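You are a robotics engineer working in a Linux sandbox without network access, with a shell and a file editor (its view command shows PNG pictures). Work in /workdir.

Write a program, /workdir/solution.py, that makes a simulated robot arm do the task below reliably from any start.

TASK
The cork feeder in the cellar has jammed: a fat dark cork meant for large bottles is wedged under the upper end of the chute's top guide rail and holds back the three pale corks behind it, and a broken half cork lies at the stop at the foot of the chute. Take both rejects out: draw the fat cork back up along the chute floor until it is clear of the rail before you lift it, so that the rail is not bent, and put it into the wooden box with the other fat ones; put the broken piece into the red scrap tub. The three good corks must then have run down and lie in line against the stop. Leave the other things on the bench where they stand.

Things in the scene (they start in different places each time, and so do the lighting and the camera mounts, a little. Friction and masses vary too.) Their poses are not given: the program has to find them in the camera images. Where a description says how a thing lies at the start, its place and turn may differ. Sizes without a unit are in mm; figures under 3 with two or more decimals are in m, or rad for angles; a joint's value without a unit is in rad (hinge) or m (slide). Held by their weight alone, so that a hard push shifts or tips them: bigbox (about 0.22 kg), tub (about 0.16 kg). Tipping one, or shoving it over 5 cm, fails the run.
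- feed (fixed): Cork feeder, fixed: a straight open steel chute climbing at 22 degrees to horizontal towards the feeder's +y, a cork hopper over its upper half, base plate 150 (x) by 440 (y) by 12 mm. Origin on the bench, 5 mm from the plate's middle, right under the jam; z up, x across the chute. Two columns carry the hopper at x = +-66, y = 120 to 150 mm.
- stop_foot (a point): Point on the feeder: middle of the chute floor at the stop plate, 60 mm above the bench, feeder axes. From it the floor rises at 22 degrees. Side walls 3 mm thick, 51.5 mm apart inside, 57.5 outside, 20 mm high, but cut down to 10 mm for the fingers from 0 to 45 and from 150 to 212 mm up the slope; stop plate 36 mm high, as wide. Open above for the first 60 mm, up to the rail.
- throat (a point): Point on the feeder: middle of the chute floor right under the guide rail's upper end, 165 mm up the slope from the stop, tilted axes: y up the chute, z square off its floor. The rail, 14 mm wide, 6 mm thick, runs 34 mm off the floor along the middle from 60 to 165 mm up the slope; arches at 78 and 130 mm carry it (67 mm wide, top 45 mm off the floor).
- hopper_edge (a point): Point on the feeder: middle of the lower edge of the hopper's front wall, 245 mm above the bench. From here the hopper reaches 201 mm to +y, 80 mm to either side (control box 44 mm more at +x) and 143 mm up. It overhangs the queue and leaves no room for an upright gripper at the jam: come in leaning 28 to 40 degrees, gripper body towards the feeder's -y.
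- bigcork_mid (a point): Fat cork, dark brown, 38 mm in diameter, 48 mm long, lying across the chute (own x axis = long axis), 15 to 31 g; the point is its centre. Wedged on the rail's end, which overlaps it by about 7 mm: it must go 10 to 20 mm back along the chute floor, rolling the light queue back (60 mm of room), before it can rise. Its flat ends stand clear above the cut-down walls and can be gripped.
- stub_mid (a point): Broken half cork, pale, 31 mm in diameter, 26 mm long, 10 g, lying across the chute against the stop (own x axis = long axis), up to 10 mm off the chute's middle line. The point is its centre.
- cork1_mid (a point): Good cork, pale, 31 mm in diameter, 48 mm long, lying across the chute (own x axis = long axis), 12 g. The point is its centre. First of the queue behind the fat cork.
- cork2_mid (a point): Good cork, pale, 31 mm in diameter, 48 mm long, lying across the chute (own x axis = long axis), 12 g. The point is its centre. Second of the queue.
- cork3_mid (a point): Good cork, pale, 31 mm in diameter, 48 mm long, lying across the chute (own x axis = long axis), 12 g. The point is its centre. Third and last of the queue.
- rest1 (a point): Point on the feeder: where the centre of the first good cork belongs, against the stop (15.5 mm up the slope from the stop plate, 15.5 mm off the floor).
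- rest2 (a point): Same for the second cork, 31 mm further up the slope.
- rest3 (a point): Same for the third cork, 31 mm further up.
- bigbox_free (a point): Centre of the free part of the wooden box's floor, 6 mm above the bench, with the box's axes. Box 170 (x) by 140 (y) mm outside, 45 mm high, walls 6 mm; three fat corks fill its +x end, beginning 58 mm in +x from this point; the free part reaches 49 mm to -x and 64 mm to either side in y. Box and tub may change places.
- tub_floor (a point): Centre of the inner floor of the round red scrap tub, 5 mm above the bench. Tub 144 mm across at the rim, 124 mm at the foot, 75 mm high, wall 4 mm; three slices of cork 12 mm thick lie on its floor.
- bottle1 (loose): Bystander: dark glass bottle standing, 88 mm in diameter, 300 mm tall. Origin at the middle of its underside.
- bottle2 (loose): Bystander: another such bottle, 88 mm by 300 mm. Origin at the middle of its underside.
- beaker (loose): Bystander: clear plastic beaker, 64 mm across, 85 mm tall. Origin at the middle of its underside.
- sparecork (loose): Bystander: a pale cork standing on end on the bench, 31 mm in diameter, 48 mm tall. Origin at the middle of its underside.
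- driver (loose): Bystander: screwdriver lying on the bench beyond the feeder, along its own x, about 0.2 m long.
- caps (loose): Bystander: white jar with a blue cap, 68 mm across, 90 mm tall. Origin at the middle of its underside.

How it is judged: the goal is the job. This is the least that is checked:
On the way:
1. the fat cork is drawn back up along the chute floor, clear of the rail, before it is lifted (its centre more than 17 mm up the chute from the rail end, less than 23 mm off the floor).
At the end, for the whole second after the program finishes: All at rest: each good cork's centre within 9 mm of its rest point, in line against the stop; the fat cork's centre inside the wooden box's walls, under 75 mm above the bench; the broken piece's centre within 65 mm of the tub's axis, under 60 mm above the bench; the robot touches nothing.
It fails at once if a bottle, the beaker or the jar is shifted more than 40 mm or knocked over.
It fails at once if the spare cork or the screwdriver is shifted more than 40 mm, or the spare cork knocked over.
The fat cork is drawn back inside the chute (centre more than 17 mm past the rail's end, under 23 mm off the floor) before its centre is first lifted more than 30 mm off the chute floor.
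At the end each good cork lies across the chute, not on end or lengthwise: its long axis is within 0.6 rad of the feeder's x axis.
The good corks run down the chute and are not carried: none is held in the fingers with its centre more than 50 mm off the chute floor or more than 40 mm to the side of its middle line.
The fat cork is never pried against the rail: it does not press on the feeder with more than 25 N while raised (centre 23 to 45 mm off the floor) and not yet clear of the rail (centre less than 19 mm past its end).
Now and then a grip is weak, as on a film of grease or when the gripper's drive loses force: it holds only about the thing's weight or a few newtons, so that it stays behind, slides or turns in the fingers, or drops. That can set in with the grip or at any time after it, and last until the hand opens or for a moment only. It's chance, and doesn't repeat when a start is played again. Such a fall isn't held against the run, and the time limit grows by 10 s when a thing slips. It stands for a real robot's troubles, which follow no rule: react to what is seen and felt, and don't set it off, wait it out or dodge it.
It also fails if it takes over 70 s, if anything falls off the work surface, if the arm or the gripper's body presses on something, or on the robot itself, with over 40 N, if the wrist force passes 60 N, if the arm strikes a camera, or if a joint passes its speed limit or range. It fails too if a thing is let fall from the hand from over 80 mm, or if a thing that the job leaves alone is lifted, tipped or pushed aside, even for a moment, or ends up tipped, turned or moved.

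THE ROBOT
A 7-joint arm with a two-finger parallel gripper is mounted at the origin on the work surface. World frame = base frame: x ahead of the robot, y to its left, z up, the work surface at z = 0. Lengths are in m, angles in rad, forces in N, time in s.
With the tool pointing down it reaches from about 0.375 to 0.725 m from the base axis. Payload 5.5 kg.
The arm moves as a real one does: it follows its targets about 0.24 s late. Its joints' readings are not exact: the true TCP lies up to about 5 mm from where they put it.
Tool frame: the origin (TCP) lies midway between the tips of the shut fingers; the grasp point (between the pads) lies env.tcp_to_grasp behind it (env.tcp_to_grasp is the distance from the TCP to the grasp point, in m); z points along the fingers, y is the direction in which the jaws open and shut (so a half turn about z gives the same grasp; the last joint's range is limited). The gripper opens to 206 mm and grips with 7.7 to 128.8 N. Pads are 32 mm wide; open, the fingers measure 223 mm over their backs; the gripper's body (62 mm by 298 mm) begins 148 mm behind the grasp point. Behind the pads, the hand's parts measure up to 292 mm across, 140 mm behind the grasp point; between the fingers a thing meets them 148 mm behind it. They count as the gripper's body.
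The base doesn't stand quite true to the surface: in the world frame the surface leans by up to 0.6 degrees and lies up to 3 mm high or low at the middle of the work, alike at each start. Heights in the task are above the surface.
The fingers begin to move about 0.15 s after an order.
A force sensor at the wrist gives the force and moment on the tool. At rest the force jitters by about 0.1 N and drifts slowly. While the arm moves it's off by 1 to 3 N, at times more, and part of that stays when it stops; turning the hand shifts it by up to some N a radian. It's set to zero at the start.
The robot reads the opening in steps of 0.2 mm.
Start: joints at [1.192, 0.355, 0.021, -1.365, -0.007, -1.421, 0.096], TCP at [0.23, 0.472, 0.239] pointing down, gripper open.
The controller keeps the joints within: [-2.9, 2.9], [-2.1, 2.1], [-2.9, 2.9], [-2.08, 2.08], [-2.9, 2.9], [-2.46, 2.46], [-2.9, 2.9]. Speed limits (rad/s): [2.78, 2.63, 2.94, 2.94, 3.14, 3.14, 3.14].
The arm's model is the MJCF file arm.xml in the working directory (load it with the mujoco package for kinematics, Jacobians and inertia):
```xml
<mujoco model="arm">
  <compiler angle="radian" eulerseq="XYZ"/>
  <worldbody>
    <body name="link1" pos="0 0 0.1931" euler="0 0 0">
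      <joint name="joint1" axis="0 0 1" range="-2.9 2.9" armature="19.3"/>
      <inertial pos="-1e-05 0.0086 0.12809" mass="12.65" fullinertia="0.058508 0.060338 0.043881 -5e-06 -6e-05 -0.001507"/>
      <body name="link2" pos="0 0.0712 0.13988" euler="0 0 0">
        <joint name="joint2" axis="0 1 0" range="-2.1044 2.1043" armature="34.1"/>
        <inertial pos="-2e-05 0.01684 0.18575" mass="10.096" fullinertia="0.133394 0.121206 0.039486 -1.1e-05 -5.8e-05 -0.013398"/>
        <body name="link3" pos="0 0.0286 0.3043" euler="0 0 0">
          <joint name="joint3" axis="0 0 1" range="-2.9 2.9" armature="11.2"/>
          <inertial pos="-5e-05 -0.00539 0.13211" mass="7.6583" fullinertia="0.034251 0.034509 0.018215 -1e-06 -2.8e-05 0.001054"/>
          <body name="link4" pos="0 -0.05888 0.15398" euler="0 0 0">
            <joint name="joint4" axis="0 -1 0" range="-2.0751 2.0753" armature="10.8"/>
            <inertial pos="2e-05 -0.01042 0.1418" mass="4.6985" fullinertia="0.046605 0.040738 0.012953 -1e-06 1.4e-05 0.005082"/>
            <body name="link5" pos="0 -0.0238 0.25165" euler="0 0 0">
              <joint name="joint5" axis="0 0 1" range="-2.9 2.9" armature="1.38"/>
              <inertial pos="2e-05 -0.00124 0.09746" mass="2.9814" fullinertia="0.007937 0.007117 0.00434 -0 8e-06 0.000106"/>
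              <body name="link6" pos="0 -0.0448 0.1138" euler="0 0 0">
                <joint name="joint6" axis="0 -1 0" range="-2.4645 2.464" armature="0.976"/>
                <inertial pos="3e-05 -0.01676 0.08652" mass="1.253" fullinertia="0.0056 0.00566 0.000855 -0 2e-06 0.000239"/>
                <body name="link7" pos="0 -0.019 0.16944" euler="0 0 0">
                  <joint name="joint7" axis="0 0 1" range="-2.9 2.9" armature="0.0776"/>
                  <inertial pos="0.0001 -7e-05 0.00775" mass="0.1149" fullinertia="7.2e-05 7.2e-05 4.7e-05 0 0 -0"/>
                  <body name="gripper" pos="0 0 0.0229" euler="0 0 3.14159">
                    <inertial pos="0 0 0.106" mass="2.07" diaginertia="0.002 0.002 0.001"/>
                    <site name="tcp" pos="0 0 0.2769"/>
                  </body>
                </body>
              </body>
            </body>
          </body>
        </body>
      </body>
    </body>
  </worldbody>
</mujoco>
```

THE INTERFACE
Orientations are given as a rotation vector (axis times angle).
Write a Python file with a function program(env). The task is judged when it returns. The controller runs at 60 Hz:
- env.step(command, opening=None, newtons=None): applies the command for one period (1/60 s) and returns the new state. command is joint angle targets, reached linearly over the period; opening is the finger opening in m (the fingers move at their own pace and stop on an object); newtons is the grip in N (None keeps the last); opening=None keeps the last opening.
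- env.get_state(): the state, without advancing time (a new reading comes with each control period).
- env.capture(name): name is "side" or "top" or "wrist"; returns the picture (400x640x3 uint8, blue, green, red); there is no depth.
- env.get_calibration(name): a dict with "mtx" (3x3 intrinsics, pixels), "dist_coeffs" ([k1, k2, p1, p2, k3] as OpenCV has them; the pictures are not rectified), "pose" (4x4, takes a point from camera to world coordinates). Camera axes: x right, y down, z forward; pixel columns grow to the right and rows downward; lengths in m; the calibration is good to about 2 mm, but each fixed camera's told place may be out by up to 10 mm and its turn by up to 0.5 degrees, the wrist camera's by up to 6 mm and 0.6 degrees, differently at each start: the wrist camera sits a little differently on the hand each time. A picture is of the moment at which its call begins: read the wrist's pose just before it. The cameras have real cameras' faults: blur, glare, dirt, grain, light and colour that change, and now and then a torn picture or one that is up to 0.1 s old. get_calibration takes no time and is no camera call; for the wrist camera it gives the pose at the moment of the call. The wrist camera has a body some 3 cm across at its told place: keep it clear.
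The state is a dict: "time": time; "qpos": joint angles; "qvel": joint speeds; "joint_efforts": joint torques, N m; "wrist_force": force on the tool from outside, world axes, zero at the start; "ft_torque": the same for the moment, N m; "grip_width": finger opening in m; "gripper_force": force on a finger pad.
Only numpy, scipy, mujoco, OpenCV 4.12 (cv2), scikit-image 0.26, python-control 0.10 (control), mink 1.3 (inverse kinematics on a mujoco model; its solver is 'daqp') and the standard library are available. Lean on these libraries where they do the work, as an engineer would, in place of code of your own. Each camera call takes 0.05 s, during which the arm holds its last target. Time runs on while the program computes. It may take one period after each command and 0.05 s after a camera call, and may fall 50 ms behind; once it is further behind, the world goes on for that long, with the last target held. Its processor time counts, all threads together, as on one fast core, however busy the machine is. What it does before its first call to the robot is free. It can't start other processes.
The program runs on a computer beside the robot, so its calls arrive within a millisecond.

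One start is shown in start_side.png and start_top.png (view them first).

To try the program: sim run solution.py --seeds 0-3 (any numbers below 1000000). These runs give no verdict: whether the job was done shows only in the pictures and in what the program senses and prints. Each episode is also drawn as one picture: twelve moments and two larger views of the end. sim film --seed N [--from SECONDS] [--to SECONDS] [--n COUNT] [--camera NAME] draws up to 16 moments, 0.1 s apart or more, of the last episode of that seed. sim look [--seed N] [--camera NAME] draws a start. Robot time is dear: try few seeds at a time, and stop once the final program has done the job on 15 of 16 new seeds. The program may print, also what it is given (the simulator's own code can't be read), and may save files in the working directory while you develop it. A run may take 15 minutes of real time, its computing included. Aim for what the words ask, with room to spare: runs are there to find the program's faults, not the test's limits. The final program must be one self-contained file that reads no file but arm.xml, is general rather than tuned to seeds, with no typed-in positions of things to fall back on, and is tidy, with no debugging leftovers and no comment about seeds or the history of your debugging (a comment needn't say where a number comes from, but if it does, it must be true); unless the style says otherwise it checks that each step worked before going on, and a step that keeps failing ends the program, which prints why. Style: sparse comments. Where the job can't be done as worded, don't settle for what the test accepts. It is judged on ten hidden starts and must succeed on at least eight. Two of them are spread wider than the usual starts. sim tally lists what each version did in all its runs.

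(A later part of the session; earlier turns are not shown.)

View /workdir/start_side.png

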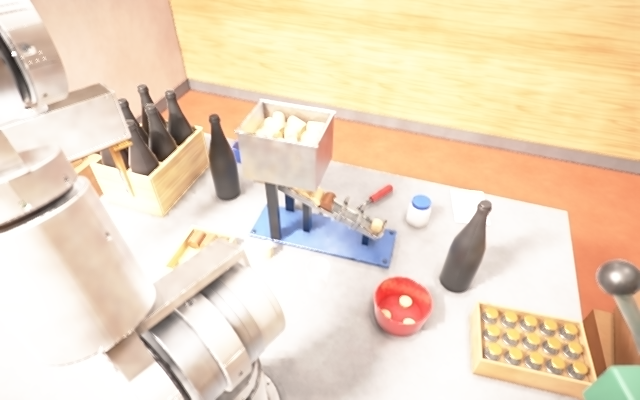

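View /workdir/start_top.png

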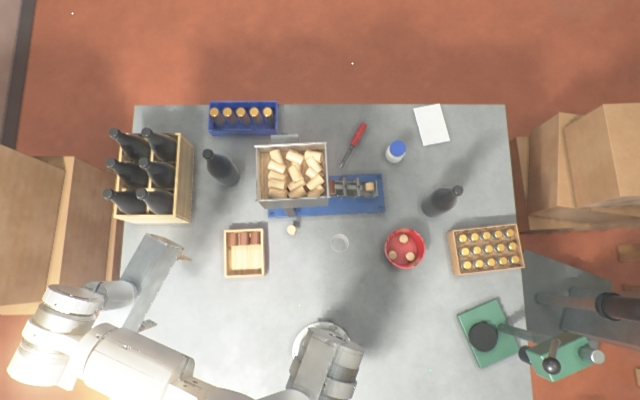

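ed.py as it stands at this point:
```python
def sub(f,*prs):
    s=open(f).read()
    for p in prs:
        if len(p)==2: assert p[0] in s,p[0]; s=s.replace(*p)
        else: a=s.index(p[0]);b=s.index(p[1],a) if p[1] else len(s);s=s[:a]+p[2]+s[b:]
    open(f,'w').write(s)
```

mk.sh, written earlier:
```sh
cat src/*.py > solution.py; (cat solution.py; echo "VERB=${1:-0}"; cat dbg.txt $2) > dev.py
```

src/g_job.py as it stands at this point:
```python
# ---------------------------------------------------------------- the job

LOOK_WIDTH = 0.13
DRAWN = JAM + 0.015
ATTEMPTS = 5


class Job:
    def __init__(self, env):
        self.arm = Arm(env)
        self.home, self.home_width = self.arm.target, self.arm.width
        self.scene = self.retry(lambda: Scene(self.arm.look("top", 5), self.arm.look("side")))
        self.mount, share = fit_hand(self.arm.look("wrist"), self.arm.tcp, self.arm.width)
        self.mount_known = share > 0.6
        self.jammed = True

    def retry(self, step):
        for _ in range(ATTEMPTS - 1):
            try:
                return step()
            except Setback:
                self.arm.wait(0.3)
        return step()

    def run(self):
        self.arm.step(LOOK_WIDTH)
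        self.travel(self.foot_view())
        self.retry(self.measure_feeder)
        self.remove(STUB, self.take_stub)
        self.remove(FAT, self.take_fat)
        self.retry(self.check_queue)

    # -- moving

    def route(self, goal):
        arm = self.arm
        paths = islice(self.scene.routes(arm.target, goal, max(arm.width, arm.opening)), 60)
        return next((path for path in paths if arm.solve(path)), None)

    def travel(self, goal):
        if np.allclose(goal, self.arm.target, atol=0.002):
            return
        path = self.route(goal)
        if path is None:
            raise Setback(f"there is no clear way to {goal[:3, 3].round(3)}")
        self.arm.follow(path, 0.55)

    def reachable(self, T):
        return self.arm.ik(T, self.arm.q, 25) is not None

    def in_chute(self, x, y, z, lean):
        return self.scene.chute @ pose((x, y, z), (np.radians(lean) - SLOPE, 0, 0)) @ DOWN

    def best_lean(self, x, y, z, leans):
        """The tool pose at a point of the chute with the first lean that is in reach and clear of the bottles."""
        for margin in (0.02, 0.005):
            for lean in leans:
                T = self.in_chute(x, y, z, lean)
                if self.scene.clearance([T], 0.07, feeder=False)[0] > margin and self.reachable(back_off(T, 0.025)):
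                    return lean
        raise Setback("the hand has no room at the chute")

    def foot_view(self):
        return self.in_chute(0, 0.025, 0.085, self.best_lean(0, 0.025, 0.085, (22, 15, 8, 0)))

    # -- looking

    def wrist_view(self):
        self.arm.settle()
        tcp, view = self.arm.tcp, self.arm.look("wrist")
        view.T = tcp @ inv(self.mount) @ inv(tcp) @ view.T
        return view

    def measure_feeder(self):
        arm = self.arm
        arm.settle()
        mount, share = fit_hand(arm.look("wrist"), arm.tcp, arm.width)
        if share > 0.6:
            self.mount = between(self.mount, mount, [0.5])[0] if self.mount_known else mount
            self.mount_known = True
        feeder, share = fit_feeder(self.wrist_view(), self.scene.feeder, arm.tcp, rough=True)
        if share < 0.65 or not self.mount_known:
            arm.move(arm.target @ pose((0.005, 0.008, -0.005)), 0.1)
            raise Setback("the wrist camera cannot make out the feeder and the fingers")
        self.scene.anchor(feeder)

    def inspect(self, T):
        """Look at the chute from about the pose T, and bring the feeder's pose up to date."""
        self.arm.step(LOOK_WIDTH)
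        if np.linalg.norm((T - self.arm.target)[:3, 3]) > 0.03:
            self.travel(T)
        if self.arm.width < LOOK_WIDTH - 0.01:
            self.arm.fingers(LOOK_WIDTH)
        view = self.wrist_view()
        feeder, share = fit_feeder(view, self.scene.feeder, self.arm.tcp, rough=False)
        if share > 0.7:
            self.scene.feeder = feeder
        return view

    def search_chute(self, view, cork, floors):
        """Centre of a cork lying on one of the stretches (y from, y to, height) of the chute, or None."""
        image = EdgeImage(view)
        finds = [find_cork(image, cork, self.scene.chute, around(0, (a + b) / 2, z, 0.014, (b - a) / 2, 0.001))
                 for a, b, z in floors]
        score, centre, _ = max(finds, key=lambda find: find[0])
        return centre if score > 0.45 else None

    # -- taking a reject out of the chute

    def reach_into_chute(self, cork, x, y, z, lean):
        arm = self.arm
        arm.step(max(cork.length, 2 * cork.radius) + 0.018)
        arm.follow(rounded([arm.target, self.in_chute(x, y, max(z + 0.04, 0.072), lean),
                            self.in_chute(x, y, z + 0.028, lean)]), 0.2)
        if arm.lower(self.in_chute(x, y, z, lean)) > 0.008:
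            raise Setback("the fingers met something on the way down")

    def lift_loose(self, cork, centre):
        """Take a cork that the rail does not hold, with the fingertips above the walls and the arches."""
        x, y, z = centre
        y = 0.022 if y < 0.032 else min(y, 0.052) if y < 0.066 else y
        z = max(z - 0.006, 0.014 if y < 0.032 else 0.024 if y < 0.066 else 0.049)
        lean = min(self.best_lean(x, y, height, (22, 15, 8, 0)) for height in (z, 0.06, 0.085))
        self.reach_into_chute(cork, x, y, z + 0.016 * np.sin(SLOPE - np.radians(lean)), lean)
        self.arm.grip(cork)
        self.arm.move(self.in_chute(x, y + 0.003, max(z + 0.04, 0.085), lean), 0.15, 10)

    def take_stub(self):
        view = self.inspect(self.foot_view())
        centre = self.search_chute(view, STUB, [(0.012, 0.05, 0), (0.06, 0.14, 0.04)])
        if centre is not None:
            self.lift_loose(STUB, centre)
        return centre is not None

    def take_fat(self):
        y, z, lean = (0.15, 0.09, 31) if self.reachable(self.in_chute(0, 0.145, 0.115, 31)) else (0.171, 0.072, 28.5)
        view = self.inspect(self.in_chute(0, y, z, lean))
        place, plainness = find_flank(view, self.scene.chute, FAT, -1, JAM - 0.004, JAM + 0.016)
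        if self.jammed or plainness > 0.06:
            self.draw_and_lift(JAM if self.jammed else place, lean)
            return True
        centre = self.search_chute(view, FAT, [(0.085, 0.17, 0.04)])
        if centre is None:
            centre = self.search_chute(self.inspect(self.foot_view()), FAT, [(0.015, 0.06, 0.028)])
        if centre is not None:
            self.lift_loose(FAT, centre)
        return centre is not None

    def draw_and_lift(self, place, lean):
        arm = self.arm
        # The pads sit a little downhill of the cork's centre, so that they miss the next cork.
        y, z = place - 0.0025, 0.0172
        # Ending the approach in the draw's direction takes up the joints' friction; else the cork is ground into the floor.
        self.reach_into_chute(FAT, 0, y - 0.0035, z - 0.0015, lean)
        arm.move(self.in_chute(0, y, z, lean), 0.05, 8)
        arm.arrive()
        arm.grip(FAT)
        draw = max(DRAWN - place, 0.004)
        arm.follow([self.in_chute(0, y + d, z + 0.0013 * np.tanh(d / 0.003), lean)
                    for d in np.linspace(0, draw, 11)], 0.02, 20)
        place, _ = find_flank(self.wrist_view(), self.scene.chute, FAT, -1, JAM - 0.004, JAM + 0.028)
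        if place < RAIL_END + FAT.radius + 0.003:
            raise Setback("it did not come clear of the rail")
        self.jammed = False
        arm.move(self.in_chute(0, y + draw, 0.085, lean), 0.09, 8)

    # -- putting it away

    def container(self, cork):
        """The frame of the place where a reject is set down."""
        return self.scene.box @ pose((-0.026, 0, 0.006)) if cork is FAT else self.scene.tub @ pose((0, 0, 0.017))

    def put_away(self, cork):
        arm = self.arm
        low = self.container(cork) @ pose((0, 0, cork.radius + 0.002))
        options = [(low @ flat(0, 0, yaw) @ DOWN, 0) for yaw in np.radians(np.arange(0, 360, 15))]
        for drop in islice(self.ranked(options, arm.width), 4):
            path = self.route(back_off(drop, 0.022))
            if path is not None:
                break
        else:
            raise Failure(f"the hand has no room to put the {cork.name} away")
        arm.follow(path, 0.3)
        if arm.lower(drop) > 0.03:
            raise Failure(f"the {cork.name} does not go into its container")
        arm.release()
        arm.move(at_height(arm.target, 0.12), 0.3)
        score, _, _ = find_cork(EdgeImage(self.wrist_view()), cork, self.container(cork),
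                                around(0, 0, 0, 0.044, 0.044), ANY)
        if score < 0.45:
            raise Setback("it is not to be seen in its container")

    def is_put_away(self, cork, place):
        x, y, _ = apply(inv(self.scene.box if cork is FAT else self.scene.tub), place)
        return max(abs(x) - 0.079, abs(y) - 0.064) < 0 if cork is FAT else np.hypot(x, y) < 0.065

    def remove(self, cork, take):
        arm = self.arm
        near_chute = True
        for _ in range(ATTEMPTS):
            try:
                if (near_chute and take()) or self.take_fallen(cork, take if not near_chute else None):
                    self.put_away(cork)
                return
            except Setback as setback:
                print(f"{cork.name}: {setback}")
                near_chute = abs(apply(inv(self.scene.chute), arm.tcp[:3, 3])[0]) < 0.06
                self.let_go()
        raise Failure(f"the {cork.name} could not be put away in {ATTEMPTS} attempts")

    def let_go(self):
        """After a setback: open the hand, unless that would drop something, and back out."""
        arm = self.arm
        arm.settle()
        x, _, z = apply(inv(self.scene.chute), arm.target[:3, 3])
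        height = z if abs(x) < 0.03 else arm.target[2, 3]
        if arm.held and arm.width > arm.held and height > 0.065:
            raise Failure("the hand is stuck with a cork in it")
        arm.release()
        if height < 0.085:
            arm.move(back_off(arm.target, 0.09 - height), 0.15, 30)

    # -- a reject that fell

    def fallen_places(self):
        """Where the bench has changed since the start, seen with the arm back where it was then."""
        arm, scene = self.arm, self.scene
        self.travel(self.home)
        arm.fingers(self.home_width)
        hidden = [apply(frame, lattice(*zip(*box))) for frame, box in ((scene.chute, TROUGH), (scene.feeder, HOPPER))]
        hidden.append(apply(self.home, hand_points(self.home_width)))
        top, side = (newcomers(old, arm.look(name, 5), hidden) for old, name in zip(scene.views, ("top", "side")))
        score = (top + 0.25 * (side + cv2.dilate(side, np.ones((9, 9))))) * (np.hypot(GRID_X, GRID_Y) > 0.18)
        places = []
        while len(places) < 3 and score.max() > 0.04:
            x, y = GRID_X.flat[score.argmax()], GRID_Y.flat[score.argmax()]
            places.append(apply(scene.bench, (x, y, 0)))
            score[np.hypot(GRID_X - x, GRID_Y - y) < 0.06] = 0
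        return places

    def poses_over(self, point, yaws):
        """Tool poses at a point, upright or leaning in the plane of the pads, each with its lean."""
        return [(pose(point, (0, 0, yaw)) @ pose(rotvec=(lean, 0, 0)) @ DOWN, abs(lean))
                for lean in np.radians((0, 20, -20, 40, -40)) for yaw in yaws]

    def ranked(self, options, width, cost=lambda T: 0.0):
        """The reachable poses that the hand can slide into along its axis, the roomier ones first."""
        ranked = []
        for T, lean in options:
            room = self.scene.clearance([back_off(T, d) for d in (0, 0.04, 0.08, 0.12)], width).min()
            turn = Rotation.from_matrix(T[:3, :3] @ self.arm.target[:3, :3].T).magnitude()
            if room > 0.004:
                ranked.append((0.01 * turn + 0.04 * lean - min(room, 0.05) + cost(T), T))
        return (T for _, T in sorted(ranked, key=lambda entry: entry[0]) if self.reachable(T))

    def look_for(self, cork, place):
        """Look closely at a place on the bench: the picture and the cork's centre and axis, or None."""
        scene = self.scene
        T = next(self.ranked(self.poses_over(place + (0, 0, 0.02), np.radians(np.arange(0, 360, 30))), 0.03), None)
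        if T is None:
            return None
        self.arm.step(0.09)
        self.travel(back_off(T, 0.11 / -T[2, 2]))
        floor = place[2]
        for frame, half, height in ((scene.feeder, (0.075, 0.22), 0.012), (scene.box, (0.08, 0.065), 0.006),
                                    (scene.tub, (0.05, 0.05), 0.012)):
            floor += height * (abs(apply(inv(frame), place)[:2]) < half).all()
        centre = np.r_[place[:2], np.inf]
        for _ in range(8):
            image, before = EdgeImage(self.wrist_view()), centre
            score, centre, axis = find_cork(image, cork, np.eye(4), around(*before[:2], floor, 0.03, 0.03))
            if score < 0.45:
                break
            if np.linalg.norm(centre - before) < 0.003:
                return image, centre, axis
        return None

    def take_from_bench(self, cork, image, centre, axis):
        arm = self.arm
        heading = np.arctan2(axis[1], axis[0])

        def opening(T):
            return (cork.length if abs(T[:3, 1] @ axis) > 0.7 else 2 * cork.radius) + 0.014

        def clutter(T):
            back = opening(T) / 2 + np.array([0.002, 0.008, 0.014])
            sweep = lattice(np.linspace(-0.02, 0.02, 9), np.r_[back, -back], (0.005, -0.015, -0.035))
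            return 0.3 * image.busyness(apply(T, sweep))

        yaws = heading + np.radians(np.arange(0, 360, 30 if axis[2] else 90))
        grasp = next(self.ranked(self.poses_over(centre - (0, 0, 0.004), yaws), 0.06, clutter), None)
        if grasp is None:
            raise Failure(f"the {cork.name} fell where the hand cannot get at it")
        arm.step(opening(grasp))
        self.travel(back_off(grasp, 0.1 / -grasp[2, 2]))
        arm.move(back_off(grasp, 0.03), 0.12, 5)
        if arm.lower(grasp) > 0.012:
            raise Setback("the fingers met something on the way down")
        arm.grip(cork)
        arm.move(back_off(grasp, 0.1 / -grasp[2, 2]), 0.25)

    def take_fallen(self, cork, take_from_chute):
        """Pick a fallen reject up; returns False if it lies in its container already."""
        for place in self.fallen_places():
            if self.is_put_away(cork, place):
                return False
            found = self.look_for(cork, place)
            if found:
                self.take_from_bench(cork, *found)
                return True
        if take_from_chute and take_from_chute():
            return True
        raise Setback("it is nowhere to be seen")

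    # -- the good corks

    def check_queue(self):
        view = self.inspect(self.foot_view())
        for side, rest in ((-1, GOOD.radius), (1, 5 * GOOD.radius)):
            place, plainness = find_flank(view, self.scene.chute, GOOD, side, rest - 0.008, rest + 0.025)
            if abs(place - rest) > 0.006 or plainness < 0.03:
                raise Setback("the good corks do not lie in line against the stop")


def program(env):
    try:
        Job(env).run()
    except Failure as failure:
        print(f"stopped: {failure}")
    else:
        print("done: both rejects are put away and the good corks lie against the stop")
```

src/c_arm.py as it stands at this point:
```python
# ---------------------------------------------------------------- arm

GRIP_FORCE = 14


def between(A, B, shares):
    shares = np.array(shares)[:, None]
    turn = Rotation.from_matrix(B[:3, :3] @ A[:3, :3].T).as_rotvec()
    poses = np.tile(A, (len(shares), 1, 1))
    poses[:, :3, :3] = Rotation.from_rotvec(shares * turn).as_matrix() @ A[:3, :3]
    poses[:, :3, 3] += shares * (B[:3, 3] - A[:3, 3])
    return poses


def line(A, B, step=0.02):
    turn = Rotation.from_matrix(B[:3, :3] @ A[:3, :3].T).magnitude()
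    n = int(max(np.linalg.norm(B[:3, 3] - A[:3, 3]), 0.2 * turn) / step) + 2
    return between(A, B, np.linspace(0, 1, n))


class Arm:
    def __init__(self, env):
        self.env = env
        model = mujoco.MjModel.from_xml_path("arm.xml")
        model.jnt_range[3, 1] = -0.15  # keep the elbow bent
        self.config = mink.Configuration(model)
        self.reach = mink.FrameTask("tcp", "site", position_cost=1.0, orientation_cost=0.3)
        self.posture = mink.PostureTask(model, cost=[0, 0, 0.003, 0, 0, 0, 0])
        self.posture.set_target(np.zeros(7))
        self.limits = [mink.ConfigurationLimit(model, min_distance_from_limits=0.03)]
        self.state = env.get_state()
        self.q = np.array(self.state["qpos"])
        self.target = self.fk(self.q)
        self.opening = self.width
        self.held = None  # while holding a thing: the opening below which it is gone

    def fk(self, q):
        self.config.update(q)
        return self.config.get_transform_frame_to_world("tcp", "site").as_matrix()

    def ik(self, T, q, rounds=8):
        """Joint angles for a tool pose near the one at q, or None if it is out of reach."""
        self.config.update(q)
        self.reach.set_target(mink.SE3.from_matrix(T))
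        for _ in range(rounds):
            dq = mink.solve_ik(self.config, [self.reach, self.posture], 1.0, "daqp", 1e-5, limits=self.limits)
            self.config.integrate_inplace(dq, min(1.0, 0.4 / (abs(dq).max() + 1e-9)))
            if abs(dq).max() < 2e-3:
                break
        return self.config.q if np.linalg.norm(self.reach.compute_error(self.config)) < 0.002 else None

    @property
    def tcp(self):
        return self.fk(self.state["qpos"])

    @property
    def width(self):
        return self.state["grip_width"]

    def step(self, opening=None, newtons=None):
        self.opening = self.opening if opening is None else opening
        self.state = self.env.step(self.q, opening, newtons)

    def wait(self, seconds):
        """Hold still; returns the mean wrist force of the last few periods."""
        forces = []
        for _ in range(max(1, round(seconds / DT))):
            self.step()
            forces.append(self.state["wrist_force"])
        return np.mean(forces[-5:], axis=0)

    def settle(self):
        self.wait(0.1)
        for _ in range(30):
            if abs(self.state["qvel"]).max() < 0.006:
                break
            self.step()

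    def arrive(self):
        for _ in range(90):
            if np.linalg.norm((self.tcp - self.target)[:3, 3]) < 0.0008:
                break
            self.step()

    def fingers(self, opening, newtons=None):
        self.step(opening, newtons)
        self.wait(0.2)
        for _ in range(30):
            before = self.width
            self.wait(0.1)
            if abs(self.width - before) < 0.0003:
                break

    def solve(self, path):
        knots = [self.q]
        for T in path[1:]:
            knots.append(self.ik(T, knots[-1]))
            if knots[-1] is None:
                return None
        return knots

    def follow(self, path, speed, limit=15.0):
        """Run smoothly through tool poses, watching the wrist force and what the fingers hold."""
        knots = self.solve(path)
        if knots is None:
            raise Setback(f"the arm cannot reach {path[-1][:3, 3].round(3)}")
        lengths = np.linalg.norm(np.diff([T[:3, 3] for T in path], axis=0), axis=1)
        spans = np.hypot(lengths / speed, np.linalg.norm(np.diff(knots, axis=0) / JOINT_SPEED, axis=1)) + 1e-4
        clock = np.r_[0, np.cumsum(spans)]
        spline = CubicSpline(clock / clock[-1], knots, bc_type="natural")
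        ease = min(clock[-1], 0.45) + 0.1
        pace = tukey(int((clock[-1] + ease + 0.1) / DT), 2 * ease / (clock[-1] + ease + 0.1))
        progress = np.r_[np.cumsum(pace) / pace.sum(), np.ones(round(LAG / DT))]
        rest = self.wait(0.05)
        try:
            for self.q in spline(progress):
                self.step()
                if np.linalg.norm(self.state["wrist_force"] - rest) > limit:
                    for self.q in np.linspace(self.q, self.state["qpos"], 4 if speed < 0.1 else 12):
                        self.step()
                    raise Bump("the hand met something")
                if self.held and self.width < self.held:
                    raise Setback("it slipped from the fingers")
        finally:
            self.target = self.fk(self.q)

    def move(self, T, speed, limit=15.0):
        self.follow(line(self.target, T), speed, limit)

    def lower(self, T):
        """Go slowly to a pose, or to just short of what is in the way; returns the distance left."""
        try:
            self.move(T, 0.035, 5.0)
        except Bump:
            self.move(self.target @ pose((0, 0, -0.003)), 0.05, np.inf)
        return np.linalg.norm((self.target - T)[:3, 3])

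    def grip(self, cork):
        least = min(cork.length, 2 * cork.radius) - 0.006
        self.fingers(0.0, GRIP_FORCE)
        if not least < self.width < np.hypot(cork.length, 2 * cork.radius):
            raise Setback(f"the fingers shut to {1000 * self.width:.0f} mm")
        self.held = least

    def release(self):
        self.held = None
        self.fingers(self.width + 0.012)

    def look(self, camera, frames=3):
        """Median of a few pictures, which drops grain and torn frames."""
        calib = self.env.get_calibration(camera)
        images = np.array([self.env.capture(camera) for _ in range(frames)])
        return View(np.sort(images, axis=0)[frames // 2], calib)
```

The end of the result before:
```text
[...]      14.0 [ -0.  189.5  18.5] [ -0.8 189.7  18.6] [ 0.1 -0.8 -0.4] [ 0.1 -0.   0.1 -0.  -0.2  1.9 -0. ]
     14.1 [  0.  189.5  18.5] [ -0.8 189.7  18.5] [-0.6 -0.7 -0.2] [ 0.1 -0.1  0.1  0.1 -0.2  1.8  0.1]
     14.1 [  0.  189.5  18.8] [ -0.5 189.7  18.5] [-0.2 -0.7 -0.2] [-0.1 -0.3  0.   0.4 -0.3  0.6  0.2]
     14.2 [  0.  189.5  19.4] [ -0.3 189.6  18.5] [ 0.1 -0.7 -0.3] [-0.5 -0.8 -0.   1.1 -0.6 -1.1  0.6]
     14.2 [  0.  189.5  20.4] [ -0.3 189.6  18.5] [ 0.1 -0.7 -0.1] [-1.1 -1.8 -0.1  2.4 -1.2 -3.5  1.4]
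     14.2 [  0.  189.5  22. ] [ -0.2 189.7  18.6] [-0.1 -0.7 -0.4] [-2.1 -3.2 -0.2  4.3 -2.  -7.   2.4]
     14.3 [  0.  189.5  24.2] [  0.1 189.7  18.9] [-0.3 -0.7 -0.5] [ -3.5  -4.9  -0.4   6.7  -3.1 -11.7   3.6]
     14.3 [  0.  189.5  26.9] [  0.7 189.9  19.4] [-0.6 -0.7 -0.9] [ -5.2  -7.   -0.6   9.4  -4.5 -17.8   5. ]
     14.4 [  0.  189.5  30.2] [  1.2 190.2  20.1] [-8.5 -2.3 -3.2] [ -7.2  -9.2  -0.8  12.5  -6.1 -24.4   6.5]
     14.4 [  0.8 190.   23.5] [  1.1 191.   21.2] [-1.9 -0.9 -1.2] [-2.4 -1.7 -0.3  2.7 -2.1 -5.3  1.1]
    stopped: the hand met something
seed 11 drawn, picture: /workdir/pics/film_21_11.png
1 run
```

```bash
cd /workdir; python - <<'E'
from ed import sub
sub('src/g_job.py',
("        arm.move(self.in_chute(0, y + draw, 0.085, lean), 0.09, 8)\n","        self.lift(self.in_chute(0, y + draw + 0.004, 0.085, lean))\n"),
("        self.arm.move(self.in_chute(x, y + 0.003, max(z + 0.04, 0.085), lean), 0.15, 10)\n","        self.lift(self.in_chute(x, max(y, 0.04), max(z + 0.04, 0.085), lean))\n"),
("    def lift_loose",'''    def lift(self, T):
        path = line(self.arm.target, T, 0.002)
        self.arm.follow(path, np.interp(np.arange(len(path) - 1), (3, 20), (0.015, 0.12)), 16)

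    def lift_loose'''))
sub('src/c_arm.py',("4 if speed < 0.1","4 if np.min(speed) < 0.1"))
E
sh mk.sh 1; sim run dev.py --seeds 11-18 > log1; grep -v ' move ' log1 | grep -v -e drawn -e '^ *printed' -e grip; grep -E 'F ([6-9]|[1-9][0-9])\.' log1; grep -E ' g ' log1 | grep -vE 'g (0|14)\.0'
```

```text
seed 11: ran (41.43 s, 1.56 s of it while the program computed)
  peaks (forces smoothed over 0.04 s; joint_speed as a share of its limit): {'wrist_N': 5.85, 'joint_speed': 0.44}
    hand 0.88; fit 1.00 z -4.8; feeder 556_-11 tub [ 0.389 -0.331 -0.005] box [ 0.355  0.305 -0.008] [[0.59, -0.46], [0.67, 0.36]]
    fit 0.95 z -4.5; flank [0.1765 0.404 ]
    flank [0.192  0.3361]
    fit 0.98 z -5.1; flank [0.015  0.5596]
    flank [0.077 0.513]
    done: both rejects are put away and the good corks lie against the stop
seed 12: ran (41.4 s, 1.12 s of it while the program computed)
  peaks (forces smoothed over 0.04 s; joint_speed as a share of its limit): {'wrist_N': 4.37, 'joint_speed': 0.48}
    hand 0.97; fit 0.99 z -3.7; feeder 614_74 tub [ 0.431  0.348 -0.005] box [ 0.438 -0.332 -0.005] [[0.56, -0.46], [0.6, 0.34]]
    fit 0.98 z -4.1; flank [0.177  0.5942]
    flank [0.1915 0.6036]
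    fit 1.00 z -3.9; flank [0.0155 0.5858]
    flank [0.0775 0.4357]
    done: both rejects are put away and the good corks lie against the stop
seed 13: ran (41.48 s, 1.34 s of it while the program computed)
  peaks (forces smoothed over 0.04 s; joint_speed as a share of its limit): {'wrist_N': 12.66, 'joint_speed': 0.58}
    hand 0.91; fit 0.98 z -3.7; feeder 499_140 tub [ 0.367 -0.265 -0.006] box [ 0.302  0.339 -0.005] [[0.62, -0.46], [0.73, 0.67]]
    fit 0.99 z -3.7; flank [0.176  0.4606]
    flank [0.1905 0.4142]
    fit 0.99 z -3.5; flank [0.016 0.406]
    flank [0.077  0.5299]
    done: both rejects are put away and the good corks lie against the stop
seed 14: ran (43.19 s, 1.97 s of it while the program computed)
  peaks (forces smoothed over 0.04 s; joint_speed as a share of its limit): {'wrist_N': 4.42, 'joint_speed': 0.47}
    hand 0.90; fit 1.00 z -5.2; feeder 532_60 tub [ 0.442 -0.279 -0.006] box [ 0.36   0.378 -0.007] [[0.64, -0.39], [0.62, 0.36]]
    fit 0.97 z -4.9; flank [0.177  0.4284]
    flank [0.1915 0.3327]
    fit 1.00 z -5.2; flank [0.015  0.4577]
    flank [0.077  0.5644]
    done: both rejects are put away and the good corks lie against the stop
seed 15: ran (45.42 s, 1.68 s of it while the program computed)
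  peaks (forces smoothed over 0.04 s; joint_speed as a share of its limit): {'wrist_N': 3.44, 'joint_speed': 0.52}
    hand 0.90; fit 0.99 z -4.6; feeder 524_-26 tub [ 0.314 -0.318 -0.005] box [ 0.389  0.29  -0.008] [[0.47, -0.34], [0.63, 0.32]]
    fit 0.99 z -4.5; flank [0.1775 0.6138]
    flank [0.1915 0.478 ]
    fit 0.99 z -4.8; flank [0.0085 0.4671]
    fit 1.00 z -4.9; flank [0.0085 0.4984]
    fit 1.00 z -5.0; flank [0.0085 0.5029]
    fit 1.00 z -5.0; flank [0.0085 0.5015]
    fit 1.00 z -5.0; flank [0.0085 0.5034]
    stopped: the good corks do not lie in line against the stop
seed 16: ran (41.52 s, 1.32 s of it while the program computed)
  peaks (forces smoothed over 0.04 s; joint_speed as a share of its limit): {'wrist_N': 4.86, 'joint_speed': 0.38}
    hand 0.98; fit 0.96 z -4.7; feeder 589_59 tub [ 0.52  -0.305 -0.005] box [ 0.309  0.326 -0.008] [[0.6, -0.46], [0.69, 0.38]]
    fit 0.77 z -4.8; flank [0.1775 0.2615]
    flank [0.189  0.3794]
    fit 0.99 z -5.1; flank [0.029 0.495]
    fit 0.98 z -5.5; flank [0.0155 0.5316]
    flank [0.077  0.4956]
    done: both rejects are put away and the good corks lie against the stop
seed 17: ran (40.85 s, 1.17 s of it while the program computed)
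  peaks (forces smoothed over 0.04 s; joint_speed as a share of its limit): {'wrist_N': 4.73, 'joint_speed': 0.39}
    hand 0.94; fit 0.98 z -4.2; feeder 640_50 tub [ 0.414 -0.211 -0.006] box [ 0.399  0.301 -0.006] [[0.54, -0.41], [0.66, 0.37]]
    fit 0.98 z -4.0; flank [0.175  0.4478]
    flank [0.19   0.4494]
    fit 1.00 z -4.3; flank [0.0155 0.5729]
    flank [0.077  0.7251]
    done: both rejects are put away and the good corks lie against the stop
seed 18: ran (39.91 s, 1.26 s of it while the program computed)
  peaks (forces smoothed over 0.04 s; joint_speed as a share of its limit): {'wrist_N': 5.6, 'joint_speed': 0.46}
    hand 0.88; fit 1.00 z -4.9; feeder 586_84 tub [ 0.464 -0.221 -0.005] box [ 0.398  0.271 -0.007] [[0.63, -0.42], [0.63, 0.39]]
    fit 0.94 z -5.0; flank [0.177  0.3661]
    flank [0.19   0.2924]
    fit 0.99 z -5.2; flank [0.0165 0.2376]
    flank [0.077  0.4211]
    done: both rejects are put away and the good corks lie against the stop
8 run
     28.6 move [ 0.55  -0.026  0.207] zmax 0.21 F 8.4 w 47.8 g 14.0
     35.7 move [0.33  0.297 0.12 ] zmax 0.12 F 6.4 w 59.8 g 0.0
     11.3 move [ 0.459 -0.014  0.149] zmax 0.15 F 13.4 w 25.9 g 14.0
     28.2 move [0.495 0.124 0.208] zmax 0.21 F 7.4 w 47.8 g 14.0
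     28.1 move [0.585 0.044 0.207] zmax 0.21 F 7.5 w 47.8 g 14.0
     28.6 move [0.637 0.035 0.207] zmax 0.21 F 7.3 w 47.8 g 14.0
     11.6 move [ 0.53  -0.065  0.149] zmax 0.15 F 6.0 w 25.9 g 14.0
```

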